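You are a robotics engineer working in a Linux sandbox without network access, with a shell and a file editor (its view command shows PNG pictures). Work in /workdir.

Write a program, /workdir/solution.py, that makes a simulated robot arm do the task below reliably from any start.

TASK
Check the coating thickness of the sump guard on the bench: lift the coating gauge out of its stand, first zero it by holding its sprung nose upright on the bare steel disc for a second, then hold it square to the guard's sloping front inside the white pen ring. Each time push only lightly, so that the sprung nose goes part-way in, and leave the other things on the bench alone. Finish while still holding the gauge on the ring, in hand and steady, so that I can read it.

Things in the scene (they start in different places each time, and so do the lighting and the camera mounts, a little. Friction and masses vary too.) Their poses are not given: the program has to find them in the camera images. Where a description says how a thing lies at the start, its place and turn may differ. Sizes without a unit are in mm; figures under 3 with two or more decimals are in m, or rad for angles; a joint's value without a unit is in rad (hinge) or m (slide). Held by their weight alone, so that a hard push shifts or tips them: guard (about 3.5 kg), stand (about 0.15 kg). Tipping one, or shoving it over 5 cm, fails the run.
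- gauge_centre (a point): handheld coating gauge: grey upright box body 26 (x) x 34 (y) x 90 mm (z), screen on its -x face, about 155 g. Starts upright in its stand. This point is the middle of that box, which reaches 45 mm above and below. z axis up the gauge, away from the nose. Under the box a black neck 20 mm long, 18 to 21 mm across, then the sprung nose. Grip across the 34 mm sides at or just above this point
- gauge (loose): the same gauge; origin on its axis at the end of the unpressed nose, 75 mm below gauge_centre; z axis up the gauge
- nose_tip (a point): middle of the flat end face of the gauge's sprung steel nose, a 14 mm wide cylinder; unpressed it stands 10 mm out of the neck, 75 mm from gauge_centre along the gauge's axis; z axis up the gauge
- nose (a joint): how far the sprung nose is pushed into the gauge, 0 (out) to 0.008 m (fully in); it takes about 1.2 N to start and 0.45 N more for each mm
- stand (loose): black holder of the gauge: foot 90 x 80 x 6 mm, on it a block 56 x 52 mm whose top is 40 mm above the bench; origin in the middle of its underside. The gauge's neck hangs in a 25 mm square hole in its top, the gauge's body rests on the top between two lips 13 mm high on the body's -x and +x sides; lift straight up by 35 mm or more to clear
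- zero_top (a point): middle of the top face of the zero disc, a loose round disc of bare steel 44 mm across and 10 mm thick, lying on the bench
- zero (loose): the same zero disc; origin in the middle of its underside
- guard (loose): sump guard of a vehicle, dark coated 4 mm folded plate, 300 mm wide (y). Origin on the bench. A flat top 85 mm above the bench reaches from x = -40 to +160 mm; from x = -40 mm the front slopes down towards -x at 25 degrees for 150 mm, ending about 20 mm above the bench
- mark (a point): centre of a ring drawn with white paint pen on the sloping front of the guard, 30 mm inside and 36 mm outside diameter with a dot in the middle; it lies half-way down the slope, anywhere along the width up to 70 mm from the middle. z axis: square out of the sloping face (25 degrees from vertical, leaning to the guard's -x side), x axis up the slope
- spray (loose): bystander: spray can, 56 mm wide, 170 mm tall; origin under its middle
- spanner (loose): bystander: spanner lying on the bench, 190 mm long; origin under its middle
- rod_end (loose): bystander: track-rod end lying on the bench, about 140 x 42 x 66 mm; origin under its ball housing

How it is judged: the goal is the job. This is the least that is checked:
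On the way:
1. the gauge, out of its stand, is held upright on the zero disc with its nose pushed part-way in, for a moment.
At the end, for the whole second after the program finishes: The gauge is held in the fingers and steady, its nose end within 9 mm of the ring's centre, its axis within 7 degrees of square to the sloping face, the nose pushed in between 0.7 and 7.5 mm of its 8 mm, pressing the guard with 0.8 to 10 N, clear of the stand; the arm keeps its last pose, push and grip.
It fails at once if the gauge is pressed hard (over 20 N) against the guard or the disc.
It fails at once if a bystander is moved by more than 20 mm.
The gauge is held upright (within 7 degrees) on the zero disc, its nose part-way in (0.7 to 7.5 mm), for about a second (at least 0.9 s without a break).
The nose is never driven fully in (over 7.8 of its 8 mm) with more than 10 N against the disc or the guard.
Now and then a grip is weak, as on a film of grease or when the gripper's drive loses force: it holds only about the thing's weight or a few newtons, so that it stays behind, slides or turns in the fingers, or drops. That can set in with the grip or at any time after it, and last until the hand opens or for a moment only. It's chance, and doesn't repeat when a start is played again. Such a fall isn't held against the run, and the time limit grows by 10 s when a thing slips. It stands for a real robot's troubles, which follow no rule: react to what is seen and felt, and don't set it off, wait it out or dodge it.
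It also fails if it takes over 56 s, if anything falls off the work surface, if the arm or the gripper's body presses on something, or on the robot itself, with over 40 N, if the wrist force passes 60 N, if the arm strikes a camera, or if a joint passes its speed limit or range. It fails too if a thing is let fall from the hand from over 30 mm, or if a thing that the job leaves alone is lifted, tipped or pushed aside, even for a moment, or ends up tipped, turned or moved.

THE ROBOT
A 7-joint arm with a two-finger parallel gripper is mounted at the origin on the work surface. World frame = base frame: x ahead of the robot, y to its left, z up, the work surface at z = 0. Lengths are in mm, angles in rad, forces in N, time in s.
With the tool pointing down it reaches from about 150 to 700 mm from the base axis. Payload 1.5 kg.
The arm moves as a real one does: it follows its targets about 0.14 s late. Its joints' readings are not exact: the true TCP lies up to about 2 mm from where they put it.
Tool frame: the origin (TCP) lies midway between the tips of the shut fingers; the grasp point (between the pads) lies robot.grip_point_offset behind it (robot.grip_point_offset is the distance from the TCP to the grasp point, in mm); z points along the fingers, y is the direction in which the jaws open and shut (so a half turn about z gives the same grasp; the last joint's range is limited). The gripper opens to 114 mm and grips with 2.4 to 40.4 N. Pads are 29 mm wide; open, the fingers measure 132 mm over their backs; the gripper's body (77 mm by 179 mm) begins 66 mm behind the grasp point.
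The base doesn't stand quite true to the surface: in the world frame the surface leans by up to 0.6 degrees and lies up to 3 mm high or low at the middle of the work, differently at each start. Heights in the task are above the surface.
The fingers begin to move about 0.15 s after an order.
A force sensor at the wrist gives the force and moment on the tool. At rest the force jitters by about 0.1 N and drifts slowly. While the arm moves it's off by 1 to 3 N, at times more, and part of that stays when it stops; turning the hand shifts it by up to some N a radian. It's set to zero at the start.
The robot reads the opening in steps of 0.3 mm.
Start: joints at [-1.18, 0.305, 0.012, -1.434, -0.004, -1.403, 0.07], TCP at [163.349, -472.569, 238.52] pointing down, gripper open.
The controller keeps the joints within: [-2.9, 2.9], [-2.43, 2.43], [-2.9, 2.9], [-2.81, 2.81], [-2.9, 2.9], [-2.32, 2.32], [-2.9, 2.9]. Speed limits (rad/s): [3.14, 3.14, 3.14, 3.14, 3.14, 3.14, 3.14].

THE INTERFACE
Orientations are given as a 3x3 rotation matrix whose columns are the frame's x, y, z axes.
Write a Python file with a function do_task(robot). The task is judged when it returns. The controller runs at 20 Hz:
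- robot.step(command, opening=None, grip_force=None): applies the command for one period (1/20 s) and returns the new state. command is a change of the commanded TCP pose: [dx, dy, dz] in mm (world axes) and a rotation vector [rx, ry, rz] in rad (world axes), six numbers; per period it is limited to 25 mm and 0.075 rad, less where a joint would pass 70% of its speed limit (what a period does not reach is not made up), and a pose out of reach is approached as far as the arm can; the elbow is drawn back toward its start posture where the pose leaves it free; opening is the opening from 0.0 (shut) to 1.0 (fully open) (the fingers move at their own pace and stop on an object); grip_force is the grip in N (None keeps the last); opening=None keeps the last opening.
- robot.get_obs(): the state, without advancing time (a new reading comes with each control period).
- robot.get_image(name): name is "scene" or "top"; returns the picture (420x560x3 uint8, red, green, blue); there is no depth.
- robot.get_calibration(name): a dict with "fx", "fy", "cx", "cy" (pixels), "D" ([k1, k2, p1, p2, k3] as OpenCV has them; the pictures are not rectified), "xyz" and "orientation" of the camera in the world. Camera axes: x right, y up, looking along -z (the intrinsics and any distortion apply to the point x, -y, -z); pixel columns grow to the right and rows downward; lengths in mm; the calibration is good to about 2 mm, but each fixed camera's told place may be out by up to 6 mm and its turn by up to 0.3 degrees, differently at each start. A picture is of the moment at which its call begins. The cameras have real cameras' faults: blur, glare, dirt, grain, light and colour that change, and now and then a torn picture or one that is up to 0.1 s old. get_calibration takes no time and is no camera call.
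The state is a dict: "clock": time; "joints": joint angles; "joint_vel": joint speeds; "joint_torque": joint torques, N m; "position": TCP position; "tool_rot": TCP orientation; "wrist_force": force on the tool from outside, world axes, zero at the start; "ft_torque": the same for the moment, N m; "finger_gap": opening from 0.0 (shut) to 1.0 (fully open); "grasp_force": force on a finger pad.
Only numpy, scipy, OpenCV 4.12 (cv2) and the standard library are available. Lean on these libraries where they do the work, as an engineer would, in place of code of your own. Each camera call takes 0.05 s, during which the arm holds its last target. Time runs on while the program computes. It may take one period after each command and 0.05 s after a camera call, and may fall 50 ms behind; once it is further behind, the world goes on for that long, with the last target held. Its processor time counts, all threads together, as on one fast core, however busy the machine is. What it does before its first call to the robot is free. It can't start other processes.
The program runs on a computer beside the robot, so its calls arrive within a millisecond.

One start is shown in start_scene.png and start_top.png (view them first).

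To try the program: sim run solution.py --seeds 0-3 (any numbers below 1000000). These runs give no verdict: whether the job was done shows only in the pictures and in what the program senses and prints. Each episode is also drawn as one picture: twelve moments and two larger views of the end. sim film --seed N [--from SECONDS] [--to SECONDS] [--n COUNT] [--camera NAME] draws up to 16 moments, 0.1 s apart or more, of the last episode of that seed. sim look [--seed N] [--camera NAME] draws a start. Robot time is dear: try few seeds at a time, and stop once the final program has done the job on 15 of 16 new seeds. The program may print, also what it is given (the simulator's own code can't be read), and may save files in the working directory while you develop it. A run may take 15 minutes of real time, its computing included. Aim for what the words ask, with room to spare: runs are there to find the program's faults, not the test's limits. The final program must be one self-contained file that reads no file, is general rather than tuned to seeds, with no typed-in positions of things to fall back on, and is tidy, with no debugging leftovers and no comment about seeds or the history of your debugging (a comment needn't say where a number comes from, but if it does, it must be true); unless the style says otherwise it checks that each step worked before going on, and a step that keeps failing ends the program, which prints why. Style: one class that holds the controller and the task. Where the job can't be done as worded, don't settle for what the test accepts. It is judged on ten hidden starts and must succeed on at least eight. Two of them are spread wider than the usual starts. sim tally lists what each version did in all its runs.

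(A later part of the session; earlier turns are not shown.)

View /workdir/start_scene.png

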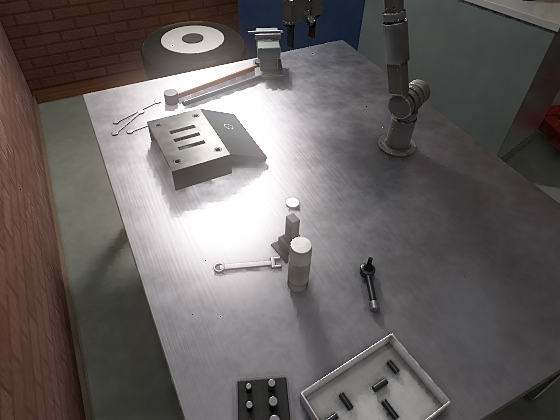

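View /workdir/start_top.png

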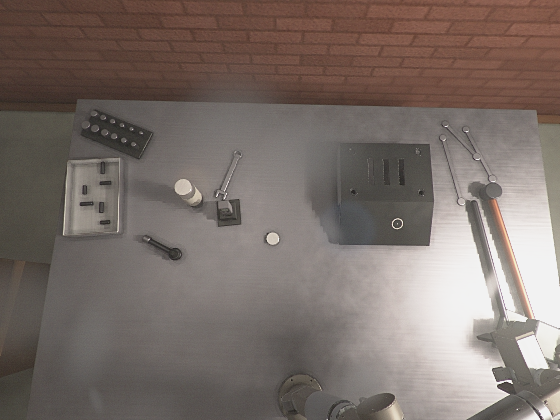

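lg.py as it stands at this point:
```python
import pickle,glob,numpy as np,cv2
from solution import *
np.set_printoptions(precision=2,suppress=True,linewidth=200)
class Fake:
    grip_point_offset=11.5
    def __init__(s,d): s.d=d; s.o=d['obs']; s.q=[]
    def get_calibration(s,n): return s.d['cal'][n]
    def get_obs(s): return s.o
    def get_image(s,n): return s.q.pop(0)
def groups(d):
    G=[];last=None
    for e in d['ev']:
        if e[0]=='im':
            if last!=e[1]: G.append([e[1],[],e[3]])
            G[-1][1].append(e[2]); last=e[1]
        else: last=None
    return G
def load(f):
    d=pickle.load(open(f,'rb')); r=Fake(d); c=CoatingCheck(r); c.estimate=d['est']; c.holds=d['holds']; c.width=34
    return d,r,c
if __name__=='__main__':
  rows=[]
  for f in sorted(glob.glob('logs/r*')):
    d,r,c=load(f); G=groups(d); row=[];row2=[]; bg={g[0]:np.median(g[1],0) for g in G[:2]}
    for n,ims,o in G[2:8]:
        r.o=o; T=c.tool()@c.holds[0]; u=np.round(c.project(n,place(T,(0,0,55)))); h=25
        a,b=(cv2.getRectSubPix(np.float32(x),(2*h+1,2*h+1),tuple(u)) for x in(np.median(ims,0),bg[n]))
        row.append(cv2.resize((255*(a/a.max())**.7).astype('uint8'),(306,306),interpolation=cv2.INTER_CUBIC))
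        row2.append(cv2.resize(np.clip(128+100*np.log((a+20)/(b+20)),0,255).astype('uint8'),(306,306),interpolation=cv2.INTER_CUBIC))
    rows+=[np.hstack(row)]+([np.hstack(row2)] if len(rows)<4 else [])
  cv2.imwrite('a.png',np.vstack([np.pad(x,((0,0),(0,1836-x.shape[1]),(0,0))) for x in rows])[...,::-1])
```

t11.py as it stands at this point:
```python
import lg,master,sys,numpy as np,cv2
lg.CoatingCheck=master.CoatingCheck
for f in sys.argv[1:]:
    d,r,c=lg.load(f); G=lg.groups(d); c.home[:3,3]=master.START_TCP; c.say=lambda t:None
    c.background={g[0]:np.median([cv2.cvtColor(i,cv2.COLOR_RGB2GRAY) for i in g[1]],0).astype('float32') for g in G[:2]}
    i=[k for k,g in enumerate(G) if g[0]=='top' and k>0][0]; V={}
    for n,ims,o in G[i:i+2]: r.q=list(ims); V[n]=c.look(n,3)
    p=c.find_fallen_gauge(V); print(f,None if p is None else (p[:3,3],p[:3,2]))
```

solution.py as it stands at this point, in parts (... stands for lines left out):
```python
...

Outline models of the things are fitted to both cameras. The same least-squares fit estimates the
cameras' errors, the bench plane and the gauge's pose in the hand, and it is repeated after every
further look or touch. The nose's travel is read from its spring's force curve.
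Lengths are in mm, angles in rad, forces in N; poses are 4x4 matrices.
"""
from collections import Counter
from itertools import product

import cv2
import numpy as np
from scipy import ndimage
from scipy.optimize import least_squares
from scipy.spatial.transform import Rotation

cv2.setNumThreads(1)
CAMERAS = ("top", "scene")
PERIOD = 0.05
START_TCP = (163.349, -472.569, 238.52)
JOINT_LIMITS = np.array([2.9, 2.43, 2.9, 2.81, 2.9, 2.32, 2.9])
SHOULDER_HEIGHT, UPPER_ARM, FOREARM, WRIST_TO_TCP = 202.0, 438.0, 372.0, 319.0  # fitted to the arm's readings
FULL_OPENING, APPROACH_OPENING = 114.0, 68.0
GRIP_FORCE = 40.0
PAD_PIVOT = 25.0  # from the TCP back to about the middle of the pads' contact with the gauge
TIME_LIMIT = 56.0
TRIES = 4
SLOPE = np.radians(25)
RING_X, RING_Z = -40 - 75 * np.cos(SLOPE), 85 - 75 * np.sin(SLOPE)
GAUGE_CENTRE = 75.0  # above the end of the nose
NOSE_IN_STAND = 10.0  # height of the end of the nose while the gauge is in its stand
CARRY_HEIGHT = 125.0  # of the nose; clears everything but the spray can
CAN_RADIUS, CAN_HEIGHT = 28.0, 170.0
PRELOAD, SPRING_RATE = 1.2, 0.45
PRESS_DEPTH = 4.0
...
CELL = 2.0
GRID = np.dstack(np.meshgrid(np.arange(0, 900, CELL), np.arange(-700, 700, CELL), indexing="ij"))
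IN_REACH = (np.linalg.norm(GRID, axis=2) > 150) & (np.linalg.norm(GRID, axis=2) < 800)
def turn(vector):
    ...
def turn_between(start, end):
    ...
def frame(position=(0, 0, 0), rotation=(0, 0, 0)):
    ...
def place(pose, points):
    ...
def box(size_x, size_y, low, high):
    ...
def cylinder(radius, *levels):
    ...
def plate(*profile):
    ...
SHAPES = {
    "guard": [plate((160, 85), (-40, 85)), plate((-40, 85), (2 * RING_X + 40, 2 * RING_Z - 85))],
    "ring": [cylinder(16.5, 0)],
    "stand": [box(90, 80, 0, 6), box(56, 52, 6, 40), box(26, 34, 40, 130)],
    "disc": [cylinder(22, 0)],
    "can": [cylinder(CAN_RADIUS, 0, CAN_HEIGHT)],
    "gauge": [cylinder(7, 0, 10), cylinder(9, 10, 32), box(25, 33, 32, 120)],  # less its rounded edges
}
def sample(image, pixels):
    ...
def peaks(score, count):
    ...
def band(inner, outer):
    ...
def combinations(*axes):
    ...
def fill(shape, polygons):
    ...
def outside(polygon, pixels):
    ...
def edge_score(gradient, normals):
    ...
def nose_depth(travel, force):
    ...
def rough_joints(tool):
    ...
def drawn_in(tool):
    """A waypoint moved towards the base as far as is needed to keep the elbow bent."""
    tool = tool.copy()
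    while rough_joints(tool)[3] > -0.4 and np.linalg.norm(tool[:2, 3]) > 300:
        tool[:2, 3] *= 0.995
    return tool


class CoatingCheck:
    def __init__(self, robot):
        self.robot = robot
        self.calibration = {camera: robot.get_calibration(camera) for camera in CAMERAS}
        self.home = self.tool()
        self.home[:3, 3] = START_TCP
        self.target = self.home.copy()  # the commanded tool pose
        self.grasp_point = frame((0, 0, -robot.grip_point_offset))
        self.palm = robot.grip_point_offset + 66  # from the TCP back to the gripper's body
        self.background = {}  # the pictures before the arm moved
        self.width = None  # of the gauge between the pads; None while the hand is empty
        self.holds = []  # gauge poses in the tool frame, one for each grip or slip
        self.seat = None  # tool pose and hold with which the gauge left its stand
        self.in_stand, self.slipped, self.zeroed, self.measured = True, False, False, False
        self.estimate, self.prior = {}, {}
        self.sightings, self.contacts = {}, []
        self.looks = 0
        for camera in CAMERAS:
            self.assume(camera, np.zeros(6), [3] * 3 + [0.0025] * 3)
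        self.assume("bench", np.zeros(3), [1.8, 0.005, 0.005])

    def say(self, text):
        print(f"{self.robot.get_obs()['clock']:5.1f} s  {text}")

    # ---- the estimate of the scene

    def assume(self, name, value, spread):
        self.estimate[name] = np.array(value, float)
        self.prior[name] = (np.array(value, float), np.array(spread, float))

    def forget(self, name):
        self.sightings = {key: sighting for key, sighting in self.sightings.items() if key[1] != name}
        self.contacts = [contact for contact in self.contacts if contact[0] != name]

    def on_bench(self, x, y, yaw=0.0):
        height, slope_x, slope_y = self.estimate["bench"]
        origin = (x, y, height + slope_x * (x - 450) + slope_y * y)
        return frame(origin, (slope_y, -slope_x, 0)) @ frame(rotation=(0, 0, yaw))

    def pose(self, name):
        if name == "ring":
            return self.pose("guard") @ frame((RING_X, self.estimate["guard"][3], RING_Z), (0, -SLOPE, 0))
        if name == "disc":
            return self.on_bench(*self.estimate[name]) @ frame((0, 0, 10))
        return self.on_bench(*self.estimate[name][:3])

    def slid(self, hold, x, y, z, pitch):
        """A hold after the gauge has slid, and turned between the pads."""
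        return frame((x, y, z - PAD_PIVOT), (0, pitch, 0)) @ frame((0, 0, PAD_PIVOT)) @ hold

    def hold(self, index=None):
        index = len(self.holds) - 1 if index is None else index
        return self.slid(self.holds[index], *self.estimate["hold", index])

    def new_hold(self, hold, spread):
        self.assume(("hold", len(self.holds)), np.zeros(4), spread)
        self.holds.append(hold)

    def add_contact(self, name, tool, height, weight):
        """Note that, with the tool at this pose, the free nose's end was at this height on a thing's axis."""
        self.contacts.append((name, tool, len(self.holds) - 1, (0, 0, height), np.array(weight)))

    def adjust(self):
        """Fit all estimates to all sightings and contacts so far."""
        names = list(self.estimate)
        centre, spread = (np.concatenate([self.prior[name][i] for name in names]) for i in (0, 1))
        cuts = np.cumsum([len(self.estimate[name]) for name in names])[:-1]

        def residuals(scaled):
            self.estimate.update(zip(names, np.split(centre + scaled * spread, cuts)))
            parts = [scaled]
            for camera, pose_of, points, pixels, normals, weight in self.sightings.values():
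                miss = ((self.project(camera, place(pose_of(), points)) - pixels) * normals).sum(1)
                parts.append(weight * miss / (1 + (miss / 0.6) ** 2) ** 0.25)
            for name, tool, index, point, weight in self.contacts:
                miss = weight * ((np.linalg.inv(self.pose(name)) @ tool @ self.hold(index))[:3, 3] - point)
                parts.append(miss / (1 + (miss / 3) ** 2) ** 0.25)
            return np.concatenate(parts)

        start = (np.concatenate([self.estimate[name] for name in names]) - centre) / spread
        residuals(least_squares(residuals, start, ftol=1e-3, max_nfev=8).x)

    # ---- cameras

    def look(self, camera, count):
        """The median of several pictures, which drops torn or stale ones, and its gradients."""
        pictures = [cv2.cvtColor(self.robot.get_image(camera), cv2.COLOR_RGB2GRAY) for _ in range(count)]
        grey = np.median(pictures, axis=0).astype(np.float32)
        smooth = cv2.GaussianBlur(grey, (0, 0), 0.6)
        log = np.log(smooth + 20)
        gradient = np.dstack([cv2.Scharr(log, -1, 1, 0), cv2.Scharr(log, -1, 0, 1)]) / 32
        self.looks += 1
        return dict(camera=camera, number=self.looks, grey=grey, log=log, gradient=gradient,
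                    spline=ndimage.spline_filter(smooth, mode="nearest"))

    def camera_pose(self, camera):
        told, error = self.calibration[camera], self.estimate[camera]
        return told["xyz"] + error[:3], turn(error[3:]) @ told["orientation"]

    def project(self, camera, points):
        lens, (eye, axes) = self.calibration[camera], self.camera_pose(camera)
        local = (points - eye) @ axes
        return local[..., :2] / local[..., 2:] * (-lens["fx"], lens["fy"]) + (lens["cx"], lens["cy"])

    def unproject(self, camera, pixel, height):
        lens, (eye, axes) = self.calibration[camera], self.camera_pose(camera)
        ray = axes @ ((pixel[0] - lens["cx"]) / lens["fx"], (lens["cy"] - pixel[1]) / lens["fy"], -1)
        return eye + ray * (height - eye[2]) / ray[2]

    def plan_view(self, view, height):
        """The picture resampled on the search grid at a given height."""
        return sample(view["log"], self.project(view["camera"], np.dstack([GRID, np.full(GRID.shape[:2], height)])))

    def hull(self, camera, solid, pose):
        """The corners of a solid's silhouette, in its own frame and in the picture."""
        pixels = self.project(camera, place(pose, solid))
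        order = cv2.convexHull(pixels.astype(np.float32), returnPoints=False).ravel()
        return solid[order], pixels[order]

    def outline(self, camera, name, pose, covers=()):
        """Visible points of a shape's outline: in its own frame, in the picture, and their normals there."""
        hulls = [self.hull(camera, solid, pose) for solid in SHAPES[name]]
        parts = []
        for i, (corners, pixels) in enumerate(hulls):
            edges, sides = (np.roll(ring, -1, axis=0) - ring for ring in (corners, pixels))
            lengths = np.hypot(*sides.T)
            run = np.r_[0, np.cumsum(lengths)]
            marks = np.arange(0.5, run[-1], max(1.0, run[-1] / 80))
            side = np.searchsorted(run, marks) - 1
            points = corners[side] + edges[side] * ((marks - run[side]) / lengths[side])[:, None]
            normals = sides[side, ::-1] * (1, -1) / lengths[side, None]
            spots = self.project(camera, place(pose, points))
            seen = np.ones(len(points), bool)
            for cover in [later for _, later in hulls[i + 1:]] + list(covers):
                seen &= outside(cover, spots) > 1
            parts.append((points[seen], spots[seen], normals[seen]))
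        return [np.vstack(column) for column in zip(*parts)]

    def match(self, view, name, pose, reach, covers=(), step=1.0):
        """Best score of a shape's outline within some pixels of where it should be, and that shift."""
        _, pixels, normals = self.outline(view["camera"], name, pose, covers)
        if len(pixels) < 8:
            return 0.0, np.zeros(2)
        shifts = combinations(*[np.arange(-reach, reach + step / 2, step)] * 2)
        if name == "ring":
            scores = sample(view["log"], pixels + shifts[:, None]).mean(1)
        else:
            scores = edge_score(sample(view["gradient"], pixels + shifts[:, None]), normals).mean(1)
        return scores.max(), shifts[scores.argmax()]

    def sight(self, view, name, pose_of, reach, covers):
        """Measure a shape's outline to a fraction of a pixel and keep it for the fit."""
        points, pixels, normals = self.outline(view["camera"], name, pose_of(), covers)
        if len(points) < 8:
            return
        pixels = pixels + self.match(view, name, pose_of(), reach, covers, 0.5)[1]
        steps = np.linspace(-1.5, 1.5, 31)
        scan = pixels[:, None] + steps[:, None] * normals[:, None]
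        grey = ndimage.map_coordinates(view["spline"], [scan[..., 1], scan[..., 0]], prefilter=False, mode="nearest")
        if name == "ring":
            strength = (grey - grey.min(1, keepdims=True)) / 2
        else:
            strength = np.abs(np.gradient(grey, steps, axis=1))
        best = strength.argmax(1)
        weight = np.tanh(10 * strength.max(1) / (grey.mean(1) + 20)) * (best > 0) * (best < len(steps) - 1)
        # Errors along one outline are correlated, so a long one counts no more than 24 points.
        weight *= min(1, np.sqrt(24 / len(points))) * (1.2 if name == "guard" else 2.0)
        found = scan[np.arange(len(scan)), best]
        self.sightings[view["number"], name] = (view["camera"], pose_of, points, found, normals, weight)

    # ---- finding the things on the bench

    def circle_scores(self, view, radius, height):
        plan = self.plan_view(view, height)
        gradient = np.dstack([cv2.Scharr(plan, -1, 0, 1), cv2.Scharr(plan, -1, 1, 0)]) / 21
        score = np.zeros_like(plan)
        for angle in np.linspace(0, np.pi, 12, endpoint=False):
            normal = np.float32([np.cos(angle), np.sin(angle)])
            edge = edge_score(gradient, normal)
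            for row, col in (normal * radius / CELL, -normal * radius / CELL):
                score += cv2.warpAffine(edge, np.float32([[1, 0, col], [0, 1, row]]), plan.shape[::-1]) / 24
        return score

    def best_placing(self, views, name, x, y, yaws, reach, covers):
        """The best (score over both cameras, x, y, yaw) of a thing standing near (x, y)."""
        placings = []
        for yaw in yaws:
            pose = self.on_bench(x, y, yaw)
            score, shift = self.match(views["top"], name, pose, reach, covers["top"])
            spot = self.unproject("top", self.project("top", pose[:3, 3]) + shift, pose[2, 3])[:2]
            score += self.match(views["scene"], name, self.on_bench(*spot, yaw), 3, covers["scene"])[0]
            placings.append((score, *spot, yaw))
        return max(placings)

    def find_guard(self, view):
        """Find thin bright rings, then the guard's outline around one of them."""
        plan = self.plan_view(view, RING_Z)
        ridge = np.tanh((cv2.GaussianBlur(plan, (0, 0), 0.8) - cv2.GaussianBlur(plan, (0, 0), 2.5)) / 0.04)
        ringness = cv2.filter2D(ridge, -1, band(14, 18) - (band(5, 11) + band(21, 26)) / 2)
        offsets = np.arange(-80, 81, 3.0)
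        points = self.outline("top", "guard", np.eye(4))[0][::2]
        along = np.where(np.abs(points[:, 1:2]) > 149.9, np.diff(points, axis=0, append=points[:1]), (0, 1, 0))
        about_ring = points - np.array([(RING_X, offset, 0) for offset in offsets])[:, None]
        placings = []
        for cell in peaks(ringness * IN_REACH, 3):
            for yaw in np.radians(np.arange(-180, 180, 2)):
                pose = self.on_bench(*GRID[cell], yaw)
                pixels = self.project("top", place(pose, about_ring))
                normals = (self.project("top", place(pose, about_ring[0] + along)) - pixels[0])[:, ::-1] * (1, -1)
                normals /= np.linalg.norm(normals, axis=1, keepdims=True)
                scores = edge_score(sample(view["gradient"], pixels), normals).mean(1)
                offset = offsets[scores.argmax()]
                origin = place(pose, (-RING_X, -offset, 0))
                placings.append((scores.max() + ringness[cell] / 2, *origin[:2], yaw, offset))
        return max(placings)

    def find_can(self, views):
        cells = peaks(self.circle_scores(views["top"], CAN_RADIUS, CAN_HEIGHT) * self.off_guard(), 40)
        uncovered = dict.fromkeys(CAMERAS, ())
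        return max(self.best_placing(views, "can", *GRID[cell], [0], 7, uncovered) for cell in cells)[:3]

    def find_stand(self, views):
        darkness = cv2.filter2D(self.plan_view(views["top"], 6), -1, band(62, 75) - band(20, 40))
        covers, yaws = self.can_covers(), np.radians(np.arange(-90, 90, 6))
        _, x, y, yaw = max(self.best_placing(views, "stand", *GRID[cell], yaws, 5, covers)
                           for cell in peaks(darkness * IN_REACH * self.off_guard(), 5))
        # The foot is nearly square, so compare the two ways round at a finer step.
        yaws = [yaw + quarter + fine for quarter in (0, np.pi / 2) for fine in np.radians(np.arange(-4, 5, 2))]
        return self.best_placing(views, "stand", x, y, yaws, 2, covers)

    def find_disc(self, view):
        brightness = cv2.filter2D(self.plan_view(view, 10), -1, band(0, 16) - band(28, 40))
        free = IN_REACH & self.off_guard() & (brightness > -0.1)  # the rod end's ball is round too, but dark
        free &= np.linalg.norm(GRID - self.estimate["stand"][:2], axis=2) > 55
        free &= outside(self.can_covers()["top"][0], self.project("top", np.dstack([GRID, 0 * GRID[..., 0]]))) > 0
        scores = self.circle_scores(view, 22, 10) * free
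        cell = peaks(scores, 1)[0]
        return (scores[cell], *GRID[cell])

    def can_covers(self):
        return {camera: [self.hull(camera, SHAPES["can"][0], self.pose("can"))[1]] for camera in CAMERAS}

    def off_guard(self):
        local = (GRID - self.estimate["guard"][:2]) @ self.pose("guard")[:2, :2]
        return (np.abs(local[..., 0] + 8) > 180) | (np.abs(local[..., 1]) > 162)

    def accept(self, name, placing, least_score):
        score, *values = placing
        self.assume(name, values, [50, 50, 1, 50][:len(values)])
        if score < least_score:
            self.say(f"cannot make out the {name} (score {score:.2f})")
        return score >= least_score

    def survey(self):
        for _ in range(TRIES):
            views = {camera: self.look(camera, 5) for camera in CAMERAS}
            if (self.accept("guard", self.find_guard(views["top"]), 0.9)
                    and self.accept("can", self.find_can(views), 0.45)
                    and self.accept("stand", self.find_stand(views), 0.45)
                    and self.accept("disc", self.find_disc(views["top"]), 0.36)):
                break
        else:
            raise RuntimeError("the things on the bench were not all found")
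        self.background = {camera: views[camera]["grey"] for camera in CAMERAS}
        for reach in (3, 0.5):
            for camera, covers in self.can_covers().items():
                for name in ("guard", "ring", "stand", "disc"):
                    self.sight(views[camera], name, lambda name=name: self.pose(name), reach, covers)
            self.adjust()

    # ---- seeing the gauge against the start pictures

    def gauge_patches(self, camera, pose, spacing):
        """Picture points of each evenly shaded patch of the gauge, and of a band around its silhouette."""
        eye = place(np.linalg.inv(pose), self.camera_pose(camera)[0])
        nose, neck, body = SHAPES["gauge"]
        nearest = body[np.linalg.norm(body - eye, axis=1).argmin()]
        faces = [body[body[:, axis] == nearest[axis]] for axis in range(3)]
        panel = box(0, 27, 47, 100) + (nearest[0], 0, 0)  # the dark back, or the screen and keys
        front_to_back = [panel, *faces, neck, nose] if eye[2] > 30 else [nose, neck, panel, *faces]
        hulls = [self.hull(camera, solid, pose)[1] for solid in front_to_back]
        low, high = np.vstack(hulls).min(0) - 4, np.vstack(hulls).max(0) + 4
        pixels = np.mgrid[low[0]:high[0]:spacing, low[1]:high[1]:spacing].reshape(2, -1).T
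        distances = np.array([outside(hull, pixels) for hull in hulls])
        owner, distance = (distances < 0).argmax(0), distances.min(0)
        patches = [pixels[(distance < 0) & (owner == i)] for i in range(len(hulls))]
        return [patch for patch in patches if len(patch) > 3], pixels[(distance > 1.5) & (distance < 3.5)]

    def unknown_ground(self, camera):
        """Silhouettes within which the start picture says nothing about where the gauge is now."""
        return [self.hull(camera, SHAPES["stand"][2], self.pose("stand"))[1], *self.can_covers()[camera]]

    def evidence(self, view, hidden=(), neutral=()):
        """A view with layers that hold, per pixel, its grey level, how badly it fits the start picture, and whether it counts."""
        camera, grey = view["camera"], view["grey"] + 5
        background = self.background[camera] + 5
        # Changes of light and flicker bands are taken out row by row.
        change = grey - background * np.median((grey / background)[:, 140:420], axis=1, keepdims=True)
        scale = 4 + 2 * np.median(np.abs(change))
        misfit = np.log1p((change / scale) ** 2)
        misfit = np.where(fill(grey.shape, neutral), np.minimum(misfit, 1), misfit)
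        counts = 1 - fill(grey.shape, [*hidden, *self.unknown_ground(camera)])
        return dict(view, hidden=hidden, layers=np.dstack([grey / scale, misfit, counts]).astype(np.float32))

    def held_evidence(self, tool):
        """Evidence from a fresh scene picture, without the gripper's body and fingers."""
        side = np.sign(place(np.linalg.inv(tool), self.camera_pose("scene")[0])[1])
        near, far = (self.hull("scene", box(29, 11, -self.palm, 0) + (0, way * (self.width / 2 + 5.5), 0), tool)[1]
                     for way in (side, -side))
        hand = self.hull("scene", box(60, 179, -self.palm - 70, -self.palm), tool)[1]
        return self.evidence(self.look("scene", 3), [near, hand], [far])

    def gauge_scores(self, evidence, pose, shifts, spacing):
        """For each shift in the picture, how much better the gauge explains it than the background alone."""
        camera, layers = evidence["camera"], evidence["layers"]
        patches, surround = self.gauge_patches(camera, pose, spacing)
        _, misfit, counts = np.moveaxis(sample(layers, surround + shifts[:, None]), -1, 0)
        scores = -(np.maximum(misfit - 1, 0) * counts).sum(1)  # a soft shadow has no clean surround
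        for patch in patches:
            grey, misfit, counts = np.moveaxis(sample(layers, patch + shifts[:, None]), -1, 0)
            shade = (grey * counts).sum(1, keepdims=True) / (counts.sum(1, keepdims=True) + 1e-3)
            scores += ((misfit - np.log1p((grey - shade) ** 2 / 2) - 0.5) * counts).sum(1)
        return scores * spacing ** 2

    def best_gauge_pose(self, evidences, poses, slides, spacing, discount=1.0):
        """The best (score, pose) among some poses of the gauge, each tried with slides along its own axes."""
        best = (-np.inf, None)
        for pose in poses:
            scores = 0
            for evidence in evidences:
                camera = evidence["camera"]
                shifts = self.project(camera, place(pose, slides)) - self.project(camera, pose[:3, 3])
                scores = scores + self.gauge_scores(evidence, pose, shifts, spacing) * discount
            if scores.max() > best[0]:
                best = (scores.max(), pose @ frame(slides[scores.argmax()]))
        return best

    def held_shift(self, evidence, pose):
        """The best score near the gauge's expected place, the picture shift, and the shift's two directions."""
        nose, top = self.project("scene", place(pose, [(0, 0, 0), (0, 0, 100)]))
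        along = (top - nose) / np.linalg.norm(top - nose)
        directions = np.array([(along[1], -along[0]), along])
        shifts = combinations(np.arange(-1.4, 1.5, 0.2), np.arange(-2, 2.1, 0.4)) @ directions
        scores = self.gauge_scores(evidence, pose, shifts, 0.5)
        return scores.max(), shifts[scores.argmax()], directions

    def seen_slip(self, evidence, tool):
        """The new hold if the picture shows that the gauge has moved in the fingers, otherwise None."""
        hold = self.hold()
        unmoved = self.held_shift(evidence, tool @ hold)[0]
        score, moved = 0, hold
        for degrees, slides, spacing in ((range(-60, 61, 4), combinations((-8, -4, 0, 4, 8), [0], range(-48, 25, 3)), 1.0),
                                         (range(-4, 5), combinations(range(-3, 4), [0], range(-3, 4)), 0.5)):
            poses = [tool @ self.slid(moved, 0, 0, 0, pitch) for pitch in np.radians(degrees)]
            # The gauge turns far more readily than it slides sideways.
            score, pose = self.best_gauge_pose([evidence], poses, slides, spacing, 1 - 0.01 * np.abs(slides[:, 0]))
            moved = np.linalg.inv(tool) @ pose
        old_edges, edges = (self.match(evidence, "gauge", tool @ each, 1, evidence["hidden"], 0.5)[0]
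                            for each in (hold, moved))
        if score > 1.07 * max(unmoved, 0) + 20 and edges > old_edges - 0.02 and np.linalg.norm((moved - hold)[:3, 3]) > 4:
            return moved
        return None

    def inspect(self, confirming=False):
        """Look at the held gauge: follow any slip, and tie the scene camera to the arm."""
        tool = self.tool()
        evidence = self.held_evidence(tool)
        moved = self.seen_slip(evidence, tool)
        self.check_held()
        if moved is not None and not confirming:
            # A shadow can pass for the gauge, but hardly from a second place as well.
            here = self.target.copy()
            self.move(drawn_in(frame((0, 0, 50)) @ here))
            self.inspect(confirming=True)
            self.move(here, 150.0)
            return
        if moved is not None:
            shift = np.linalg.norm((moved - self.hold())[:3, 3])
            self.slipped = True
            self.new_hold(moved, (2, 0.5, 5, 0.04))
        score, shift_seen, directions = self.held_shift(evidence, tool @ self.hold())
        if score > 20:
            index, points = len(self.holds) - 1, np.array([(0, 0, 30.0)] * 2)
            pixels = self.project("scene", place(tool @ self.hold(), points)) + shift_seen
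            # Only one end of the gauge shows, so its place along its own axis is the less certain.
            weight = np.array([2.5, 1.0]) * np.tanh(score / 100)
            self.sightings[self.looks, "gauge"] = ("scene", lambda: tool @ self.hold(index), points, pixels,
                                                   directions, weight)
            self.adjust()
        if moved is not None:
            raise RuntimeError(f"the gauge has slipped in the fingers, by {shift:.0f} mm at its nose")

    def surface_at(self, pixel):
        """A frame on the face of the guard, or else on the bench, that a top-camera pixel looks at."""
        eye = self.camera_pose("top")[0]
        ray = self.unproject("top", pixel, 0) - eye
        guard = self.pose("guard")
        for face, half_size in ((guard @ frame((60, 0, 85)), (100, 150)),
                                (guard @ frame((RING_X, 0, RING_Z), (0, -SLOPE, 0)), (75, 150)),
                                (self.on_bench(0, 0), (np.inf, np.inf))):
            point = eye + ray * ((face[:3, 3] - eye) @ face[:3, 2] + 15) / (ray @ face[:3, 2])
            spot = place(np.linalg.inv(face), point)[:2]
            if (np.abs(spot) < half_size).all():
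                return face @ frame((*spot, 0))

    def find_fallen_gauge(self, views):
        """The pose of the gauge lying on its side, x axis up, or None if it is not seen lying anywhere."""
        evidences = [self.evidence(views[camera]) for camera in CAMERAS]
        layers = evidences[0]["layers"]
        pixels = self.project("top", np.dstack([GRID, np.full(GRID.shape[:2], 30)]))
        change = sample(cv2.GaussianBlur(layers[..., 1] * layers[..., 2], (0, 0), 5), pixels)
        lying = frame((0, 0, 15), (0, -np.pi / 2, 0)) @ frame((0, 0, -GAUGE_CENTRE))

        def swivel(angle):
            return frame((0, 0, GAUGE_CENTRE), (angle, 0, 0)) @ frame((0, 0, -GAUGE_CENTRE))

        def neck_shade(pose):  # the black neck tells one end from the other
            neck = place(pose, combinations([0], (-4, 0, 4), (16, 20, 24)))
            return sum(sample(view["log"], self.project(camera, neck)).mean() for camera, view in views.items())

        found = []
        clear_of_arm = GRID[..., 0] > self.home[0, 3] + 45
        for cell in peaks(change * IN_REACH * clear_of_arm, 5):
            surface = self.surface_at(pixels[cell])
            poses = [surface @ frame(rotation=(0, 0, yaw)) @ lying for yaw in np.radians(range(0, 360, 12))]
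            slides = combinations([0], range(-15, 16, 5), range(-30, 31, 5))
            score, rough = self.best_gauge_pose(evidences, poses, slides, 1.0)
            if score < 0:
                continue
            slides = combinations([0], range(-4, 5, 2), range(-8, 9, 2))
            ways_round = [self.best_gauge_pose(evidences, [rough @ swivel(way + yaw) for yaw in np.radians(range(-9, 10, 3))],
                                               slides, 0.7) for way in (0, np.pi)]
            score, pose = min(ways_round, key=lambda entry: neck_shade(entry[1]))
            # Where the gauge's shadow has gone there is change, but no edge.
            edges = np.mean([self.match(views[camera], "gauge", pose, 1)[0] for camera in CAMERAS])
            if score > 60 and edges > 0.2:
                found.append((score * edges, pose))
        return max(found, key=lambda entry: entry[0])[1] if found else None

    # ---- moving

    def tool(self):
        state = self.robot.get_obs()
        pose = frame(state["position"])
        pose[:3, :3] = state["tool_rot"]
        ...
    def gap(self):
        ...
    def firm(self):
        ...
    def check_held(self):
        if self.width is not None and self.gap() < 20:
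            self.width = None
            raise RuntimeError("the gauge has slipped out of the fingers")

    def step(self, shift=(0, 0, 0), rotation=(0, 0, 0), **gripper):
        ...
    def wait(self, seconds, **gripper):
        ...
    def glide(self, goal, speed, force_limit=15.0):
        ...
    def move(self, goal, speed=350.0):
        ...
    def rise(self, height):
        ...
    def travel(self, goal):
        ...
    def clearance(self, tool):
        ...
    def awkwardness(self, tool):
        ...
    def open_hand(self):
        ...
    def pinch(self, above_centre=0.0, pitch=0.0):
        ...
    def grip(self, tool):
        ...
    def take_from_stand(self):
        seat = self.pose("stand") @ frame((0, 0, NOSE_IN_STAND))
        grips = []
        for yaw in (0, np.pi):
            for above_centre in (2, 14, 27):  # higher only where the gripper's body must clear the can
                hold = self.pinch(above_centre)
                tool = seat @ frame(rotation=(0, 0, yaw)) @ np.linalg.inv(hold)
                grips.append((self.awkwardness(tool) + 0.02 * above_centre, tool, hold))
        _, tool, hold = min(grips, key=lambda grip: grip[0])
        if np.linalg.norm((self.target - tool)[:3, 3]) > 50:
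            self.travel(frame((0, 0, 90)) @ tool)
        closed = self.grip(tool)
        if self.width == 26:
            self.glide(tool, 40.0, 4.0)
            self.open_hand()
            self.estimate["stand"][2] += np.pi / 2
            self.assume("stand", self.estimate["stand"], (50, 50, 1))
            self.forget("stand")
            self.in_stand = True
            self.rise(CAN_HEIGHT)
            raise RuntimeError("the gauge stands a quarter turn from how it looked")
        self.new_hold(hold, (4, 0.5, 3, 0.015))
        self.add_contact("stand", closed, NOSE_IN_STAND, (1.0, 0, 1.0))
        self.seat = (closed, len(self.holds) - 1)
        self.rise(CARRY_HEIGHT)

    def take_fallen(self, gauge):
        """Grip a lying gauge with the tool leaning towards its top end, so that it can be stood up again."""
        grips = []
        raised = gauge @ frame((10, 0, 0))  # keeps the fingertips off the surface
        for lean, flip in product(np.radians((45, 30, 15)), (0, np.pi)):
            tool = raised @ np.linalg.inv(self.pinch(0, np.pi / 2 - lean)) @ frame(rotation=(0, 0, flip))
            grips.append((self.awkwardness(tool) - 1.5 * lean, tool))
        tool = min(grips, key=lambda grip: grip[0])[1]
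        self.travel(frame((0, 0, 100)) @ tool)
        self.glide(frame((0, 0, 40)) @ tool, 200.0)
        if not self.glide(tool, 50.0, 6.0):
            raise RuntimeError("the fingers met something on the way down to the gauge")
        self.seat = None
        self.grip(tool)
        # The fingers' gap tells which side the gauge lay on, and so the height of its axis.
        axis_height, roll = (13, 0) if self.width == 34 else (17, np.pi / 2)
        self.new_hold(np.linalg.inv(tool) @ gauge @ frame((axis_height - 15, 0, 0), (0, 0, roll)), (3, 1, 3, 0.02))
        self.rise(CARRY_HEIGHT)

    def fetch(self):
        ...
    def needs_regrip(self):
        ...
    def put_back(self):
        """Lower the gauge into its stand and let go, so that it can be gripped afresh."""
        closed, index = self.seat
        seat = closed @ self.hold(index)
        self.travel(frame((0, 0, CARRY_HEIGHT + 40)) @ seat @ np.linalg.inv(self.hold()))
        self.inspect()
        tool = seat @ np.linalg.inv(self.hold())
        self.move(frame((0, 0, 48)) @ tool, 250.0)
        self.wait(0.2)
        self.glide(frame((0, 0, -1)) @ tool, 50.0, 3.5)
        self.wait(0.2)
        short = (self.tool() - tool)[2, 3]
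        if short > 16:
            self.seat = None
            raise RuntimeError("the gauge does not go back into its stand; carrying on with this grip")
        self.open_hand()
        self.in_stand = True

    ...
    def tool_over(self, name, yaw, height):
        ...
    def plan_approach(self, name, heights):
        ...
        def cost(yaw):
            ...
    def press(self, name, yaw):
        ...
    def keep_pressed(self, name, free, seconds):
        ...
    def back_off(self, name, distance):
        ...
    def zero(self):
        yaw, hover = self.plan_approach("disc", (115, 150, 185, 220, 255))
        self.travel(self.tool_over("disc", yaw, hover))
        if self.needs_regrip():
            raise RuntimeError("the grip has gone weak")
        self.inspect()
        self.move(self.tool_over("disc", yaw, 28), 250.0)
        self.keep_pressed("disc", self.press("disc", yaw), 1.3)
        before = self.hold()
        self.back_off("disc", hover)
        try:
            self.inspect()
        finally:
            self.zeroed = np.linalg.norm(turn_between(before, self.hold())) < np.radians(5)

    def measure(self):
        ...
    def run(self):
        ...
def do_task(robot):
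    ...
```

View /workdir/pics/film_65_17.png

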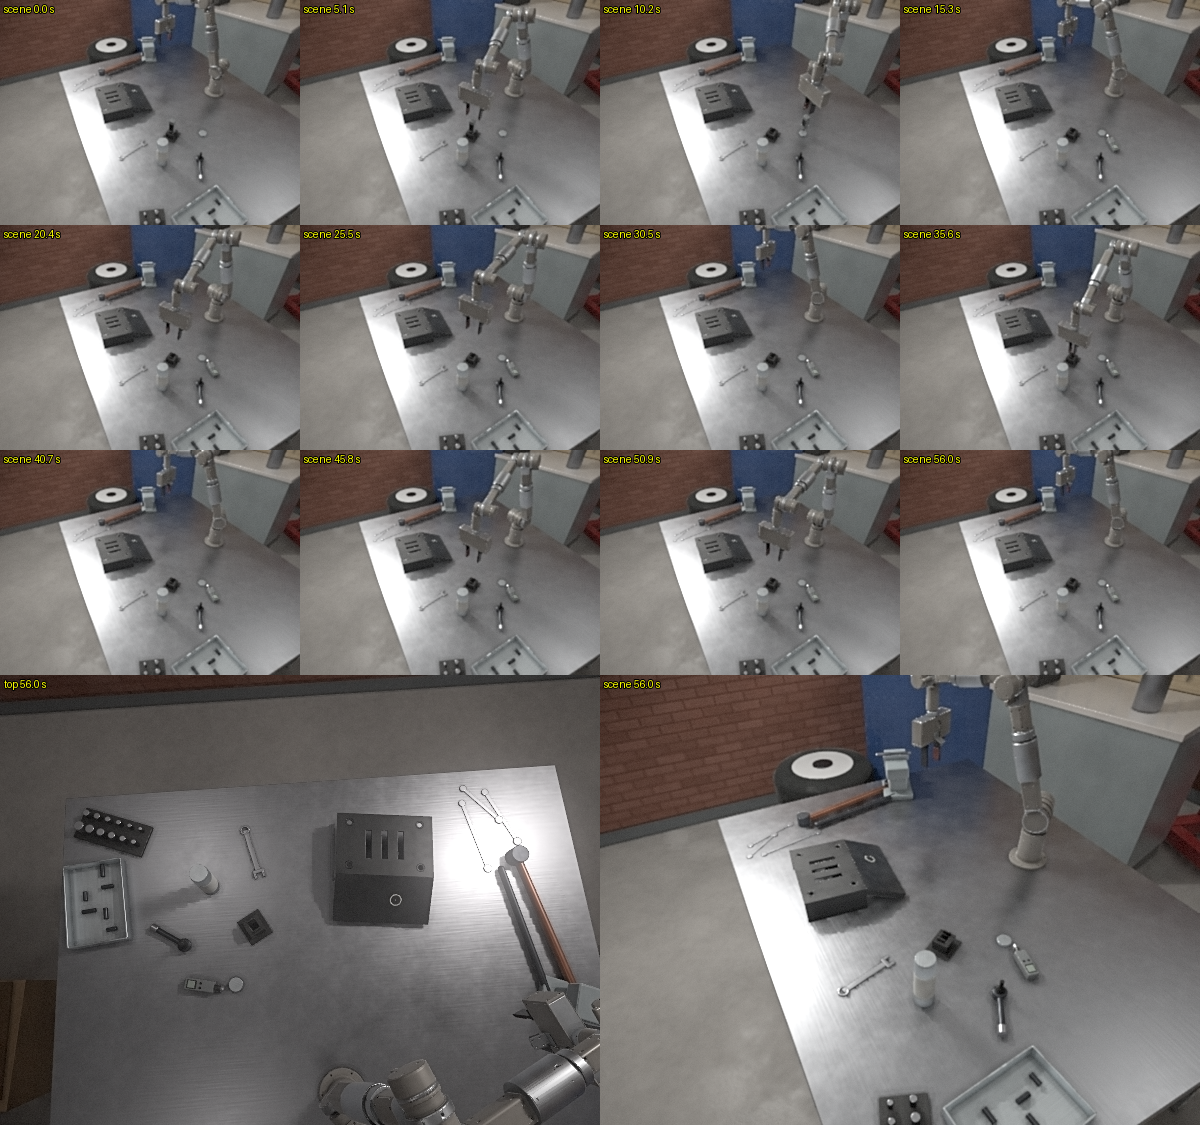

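```bash
cd /workdir; python3 - <<'E'
s=open('master.py').read()
def rep(a,b):
    global s
    assert a in s,a
    s=s.replace(a,b)
rep('''        if self.width is not None and self.gap() < 20:
            self.width = None
''','''        """If the gauge is gone, lift the hand at once, lest it come down on top of it."""
        if self.width is not None and (self.gap() < self.width - 4 or self.robot.get_obs()["grasp_force"] < 1):
            self.width = None
            for _ in range(2):
                self.step((0, 0, np.clip(self.tool()[2, 3] + 5 - self.target[2, 3], 0, 20)),
                          opening=APPROACH_OPENING / FULL_OPENING)
''')
rep('self.tool_over("disc", yaw, 28), 250.0)','self.tool_over("disc", yaw, 28), 160.0)')
rep("self.move(frame((0, 0, 48)) @ tool, 250.0)","self.move(frame((0, 0, 48)) @ tool, 180.0)")
open('master.py','w').write(s)
E
mv logs/* old/; (cat master.py wrap.txt hook_drop.txt; cat <<'E'
DELAYS=[1.3,1.8,2.2]
def _stop(self,v): raise ValueError('collected')
CoatingCheck.find_fallen_gauge=_stop
E
) | sed 's/s.t0+0.3: k=dict(k,opening=0.33)/s.t0+0.3: k=dict(k,opening=0.33)/; s/k=dict(k,opening=0.)$/k=dict(k,opening=0.) if c.width else k/' > dev.py; sim run dev.py --seeds 17,20,21,22,23,24 > o.txt; grep "seed\|logs\|slipped\|peaks" o.txt | cut -c1-150
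```

```text
seed 17: ran (17.93 s, 1.23 s of it while the program computed)
  peaks (forces smoothed over 0.04 s; joint_speed as a share of its limit): {'wrist_N': 2.67, 'joint_speed': 0.46}
     10.7 s  zero: the gauge has slipped out of the fingers
    logs/r219129193.pk after 1 s: dF [-0.1  -0.04  0.32] gap 68.1 hold [array([-0.5 , -0.02, -0.07,  0.  ])] nose in ring [-267.07 -299.78  260.01]
seed 20: ran (17.39 s, 0.94 s of it while the program computed)
  peaks (forces smoothed over 0.04 s; joint_speed as a share of its limit): {'wrist_N': 2.06, 'joint_speed': 0.34}
     10.8 s  zero: the gauge has slipped out of the fingers
    logs/r219134417.pk after 1 s: dF [0.16 0.14 0.33] gap 68.1 hold [array([ 0.6 ,  0.04, -0.36, -0.  ])] nose in ring [-215.82 -265.94  230.89]
seed 21: ran (17.78 s, 1.13 s of it while the program computed)
  peaks (forces smoothed over 0.04 s; joint_speed as a share of its limit): {'wrist_N': 2.04, 'joint_speed': 0.44}
     10.3 s  zero: the gauge has slipped out of the fingers
    logs/r219134982.pk after 1 s: dF [ 0.07 -0.08  0.16] gap 68.1 hold [array([-0.62, -0.02,  0.01,  0.  ])] nose in ring [-104.99 -476.2   180.03]
seed 22: ran (18.08 s, 1.13 s of it while the program computed)
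  peaks (forces smoothed over 0.04 s; joint_speed as a share of its limit): {'wrist_N': 2.3, 'joint_speed': 0.4}
     10.9 s  zero: the gauge has slipped out of the fingers
    logs/r219132050.pk after 1 s: dF [ 0.3  -0.01 -0.22] gap 68.1 hold [array([0., 0., 0., 0.])] nose in ring [-277.39 -135.04  260.97]
seed 23: ran (16.57 s, 1.18 s of it while the program computed)
  peaks (forces smoothed over 0.04 s; joint_speed as a share of its limit): {'wrist_N': 3.2, 'joint_speed': 0.31}
      9.5 s  zero: the gauge has slipped out of the fingers
    logs/r219192923.pk after 1 s: dF [ 0.27 -0.03  0.17] gap 68.1 hold [array([0., 0., 0., 0.])] nose in ring [-181.74 -368.76  217.47]
seed 24: ran (16.96 s, 0.86 s of it while the program computed)
  peaks (forces smoothed over 0.04 s; joint_speed as a share of its limit): {'wrist_N': 2.87, 'joint_speed': 0.22}
     10.1 s  zero: the gauge has slipped out of the fingers
    logs/r219196460.pk after 1 s: dF [0.15 0.24 0.44] gap 68.1 hold [array([0., 0., 0., 0.])] nose in ring [-201.99 -226.11  230.18]
seed 17 drawn, picture: /workdir/pics/film_71_17.png
seed 20 drawn, picture: /workdir/pics/film_71_20.png
seed 21 drawn, picture: /workdir/pics/film_71_21.png
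seed 22 drawn, picture: /workdir/pics/film_71_22.png
seed 23 drawn, picture: /workdir/pics/film_71_23.png
seed 24 drawn, picture: /workdir/pics/film_71_24.png
```

```bash
cd /workdir; python3 - <<'E'
s=open('master.py').read()
def rep(a,b):
    global s
    assert a in s,a
    s=s.replace(a,b)
a=s.index("    def find_fallen_gauge"); b=s.index("    # ---- moving")
s=s[:a]+'''    def best_new_outline(self, views, poses, slides):
        """The best (score, pose) of the gauge's outline along edges that the start pictures do not have."""
        results = []
        for pose in poses:
            scores = 0
            for camera, view in views.items():
                _, pixels, normals = self.outline(camera, "gauge", pose)
                shifts = self.project(camera, place(pose, slides)) - self.project(camera, pose[:3, 3])
                now, before = (edge_score(sample(each["gradient"], pixels + shifts[:, None]), normals)
                               for each in (view, self.background[camera]))
                scores = scores + (now - 0.7 * np.maximum(before, 0)).mean(1) / len(views)
            results.append((scores.max(), pose @ frame(slides[scores.argmax()])))
        return max(results, key=itemgetter(0))

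    def find_fallen_gauge(self, views):
        """The pose of the gauge lying on its side, x axis up, or None if it is not seen lying anywhere."""
        def swivel(degrees):
            return frame((0, 0, GAUGE_CENTRE), (np.radians(degrees), 0, 0)) @ frame((0, 0, -GAUGE_CENTRE))

        def neck_shade(result):
            neck = place(result[1], combinations([0], (-4, 0, 4), (16, 20, 24)))
            return sum(sample(view["log"], self.project(camera, neck)).mean() for camera, view in views.items())

        layers = self.evidence(views["top"])["layers"]
        pixels = self.project("top", np.dstack([GRID, np.full(GRID.shape[:2], 30)]))
        change = sample(cv2.GaussianBlur(layers[..., 1] * layers[..., 2], (0, 0), 5), pixels)
        clear_of_arm = GRID[..., 0] > self.home[0, 3] + 45
        slides = combinations([0], range(-27, 28, 3), range(-40, 41, 4))
        results = []
        for cell in peaks(change * IN_REACH * clear_of_arm, 4):
            lying = self.surface_at(pixels[cell]) @ frame((GAUGE_CENTRE, 0, 15), (0, -np.pi / 2, 0))
            results.append(self.best_new_outline(views, [lying @ swivel(a) for a in range(0, 360, 8)], slides))
        self.say(f"DBG fallen {[round(float(r[0]), 2) for r in results]}")
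        rough = max(results, key=itemgetter(0))[1]
        slides = combinations([0], range(-3, 4), range(-8, 9, 2))
        ways_round = [self.best_new_outline(views, [rough @ swivel(way + a) for a in range(-6, 7, 2)], slides)
                      for way in (0, 180)]
        self.say(f"DBG ways {[(round(float(r[0]), 2), round(float(neck_shade(r)), 2)) for r in ways_round]}")
        score, pose = min(ways_round, key=neck_shade)  # the black neck tells one end from the other
        return pose if score > 0.15 else None

'''+s[b:]
rep("from itertools import product\n","from itertools import product\nfrom operator import itemgetter\n")
s=s.replace("key=lambda grip: grip[0]","key=itemgetter(0)")
rep('self.background = {camera: views[camera]["grey"] for camera in CAMERAS}','self.background = views')
rep("background = self.background[camera] + 5",'background = self.background[camera]["grey"] + 5')
a=s.index("    def best_gauge_pose"); b=s.index("    def held_shift")
s=s[:a]+'''    def best_held_pose(self, evidence, poses, slides, spacing):
        """The best (score, pose) among some poses of the held gauge, each tried with slides along its own axes."""
        results = []
        for pose in poses:
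            shifts = self.project("scene", place(pose, slides)) - self.project("scene", pose[:3, 3])
            # The gauge turns between the pads far more readily than it slides sideways.
            scores = self.gauge_scores(evidence, pose, shifts, spacing) * (1 - 0.01 * np.abs(slides[:, 0]))
            results.append((scores.max(), pose @ frame(slides[scores.argmax()])))
        return max(results, key=itemgetter(0))

'''+s[b:]
rep('''            # The gauge turns far more readily than it slides sideways.
            score, pose = self.best_gauge_pose([evidence], poses, slides, spacing, 1 - 0.01 * np.abs(slides[:, 0]))
''','''            score, pose = self.best_held_pose(evidence, poses, slides, spacing)
''')
open('master.py','w').write(s)
E
grep -v DBG master.py > solution.py
cat > t11.py <<'E'
import lg,master,sys,numpy as np,cv2
from master import *
lg.CoatingCheck=master.CoatingCheck; T=[]
for f in sys.argv[1:]:
    d,r,c=lg.load(f); G=lg.groups(d); c.home[:3,3]=master.START_TCP
    for n,ims,o in G[:2]: r.q=list(ims); c.background[n]=c.look(n,5)
    i=[k for k,g in enumerate(G) if g[0]=='top' and k>0][0]; V={}
    for n,ims,o in G[i:i+2]: r.q=list(ims); V[n]=c.look(n,3)
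    p=c.find_fallen_gauge(V); print(f,None if p is None else (p[:3,3],p[:3,2]))
    u=np.round(c.project('top',place(p,(0,0,60)) if p is not None else np.array([520,200,0.]))); h=40 if p is not None else 100; z=400/(2*h+1)
    a=cv2.getRectSubPix(V['top']['grey'],(2*h+1,)*2,tuple(u)); im=cv2.cvtColor(cv2.resize((255*a/a.max()).astype('uint8'),(400,400),interpolation=cv2.INTER_CUBIC),cv2.COLOR_GRAY2BGR)
    if p is not None:
        for q in c.outline('top','gauge',p)[1]: cv2.circle(im,tuple(np.int32((q-u+h+.5)*z)),1,(0,0,255))
    T.append(im)
while len(T)%5: T.append(T[0]*0)
cv2.imwrite('a.png',np.vstack([np.hstack(T[i:i+5]) for i in range(0,len(T),5)]))
E
python3 t11.py logs/r* old/r218773142.pk old/r218768278.pk old/r218769775.pk old/r218520437.pk old/r218512121.pk old/r218524907.pk old/r218510094.pk old/r218998914.pk old/r217825121.pk
```

View /workdir/a.png

```text
 16.6 s  DBG fallen [0.07, 0.01, 0.03, 0.03]
 16.6 s  DBG ways [(0.1, 9.69), (0.09, 9.59)]
logs/r219129193.pk None
 16.8 s  DBG fallen [0.04, 0.08, 0.01, 0.16]
 16.8 s  DBG ways [(0.17, 9.69), (0.16, 9.67)]
logs/r219132050.pk (array([306.08, 330.38,  12.97]), array([-0.69,  0.72, -0.  ]))
 16.1 s  DBG fallen [0.03, 0.03, 0.06, 0.08]
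 16.1 s  DBG ways [(0.11, 9.66), (0.1, 9.39)]
logs/r219134417.pk None
 16.5 s  DBG fallen [0.08, 0.03, 0.02, 0.07]
 16.5 s  DBG ways [(0.12, 9.89), (0.12, 9.44)]
logs/r219134982.pk None
 15.3 s  DBG fallen [0.2, 0.22, 0.04, 0.02]
 15.3 s  DBG ways [(0.23, 7.68), (0.18, 9.0)]
logs/r219192923.pk (array([451.67, 306.76,  13.63]), array([-0.79,  0.62, -0.  ]))
 15.7 s  DBG fallen [0.09, 0.03, 0.19, 0.03]
 15.7 s  DBG ways [(0.2, 9.38), (0.2, 9.43)]
logs/r219196460.pk (array([541.48, 326.55,  15.41]), array([-0.03, -1.  , -0.  ]))
 50.1 s  DBG fallen [0.02, 0.28, 0.0, 0.01]
 50.1 s  DBG ways [(0.31, 8.88), (0.27, 10.01)]
old/r218773142.pk (array([460.68, 406.15,  12.13]), array([-0.31, -0.95,  0.01]))
 51.3 s  DBG fallen [0.26, 0.2, 0.02, 0.04]
 51.3 s  DBG ways [(0.27, 9.18), (0.28, 8.94)]
old/r218768278.pk (array([322.12, 323.39,  15.03]), array([-0.21,  0.98,  0.  ]))
 51.8 s  DBG fallen [0.38, 0.08, 0.03, 0.03]
 51.8 s  DBG ways [(0.41, 8.49), (0.37, 10.42)]
old/r218769775.pk (array([707.94, 206.7 ,  14.85]), array([ 0.83, -0.56, -0.  ]))
 45.2 s  DBG fallen [0.35, 0.03, 0.03, 0.03]
 45.2 s  DBG ways [(0.37, 8.72), (0.3, 10.22)]
old/r218520437.pk (array([ 265.02, -189.33,   11.92]), array([ 0.99, -0.1 , -0.  ]))
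 40.5 s  DBG fallen [0.03, 0.01, 0.0, 0.04]
 40.5 s  DBG ways [(0.06, 9.42), (0.08, 8.96)]
old/r218512121.pk None
 42.0 s  DBG fallen [0.05, 0.03, 0.02, 0.01]
 42.0 s  DBG ways [(0.05, 8.83), (0.02, 8.32)]
old/r218524907.pk None
 41.3 s  DBG fallen [0.04, 0.02, 0.01, 0.03]
 41.3 s  DBG ways [(0.05, 11.05), (0.05, 11.07)]
old/r218510094.pk None
 51.0 s  DBG fallen [0.36, 0.02, 0.0, 0.02]
 51.0 s  DBG ways [(0.4, 8.79), (0.36, 10.17)]
old/r218998914.pk (array([452.94, 434.5 ,  12.45]), array([-0.53, -0.85,  0.  ]))
 30.9 s  DBG fallen [0.11, -0.0, 0.04, 0.29]
 30.9 s  DBG ways [(0.31, 9.68), (0.29, 9.8)]
old/r217825121.pk (array([159.9 , 429.07,  14.47]), array([ 0.97, -0.24, -0.  ]))
```

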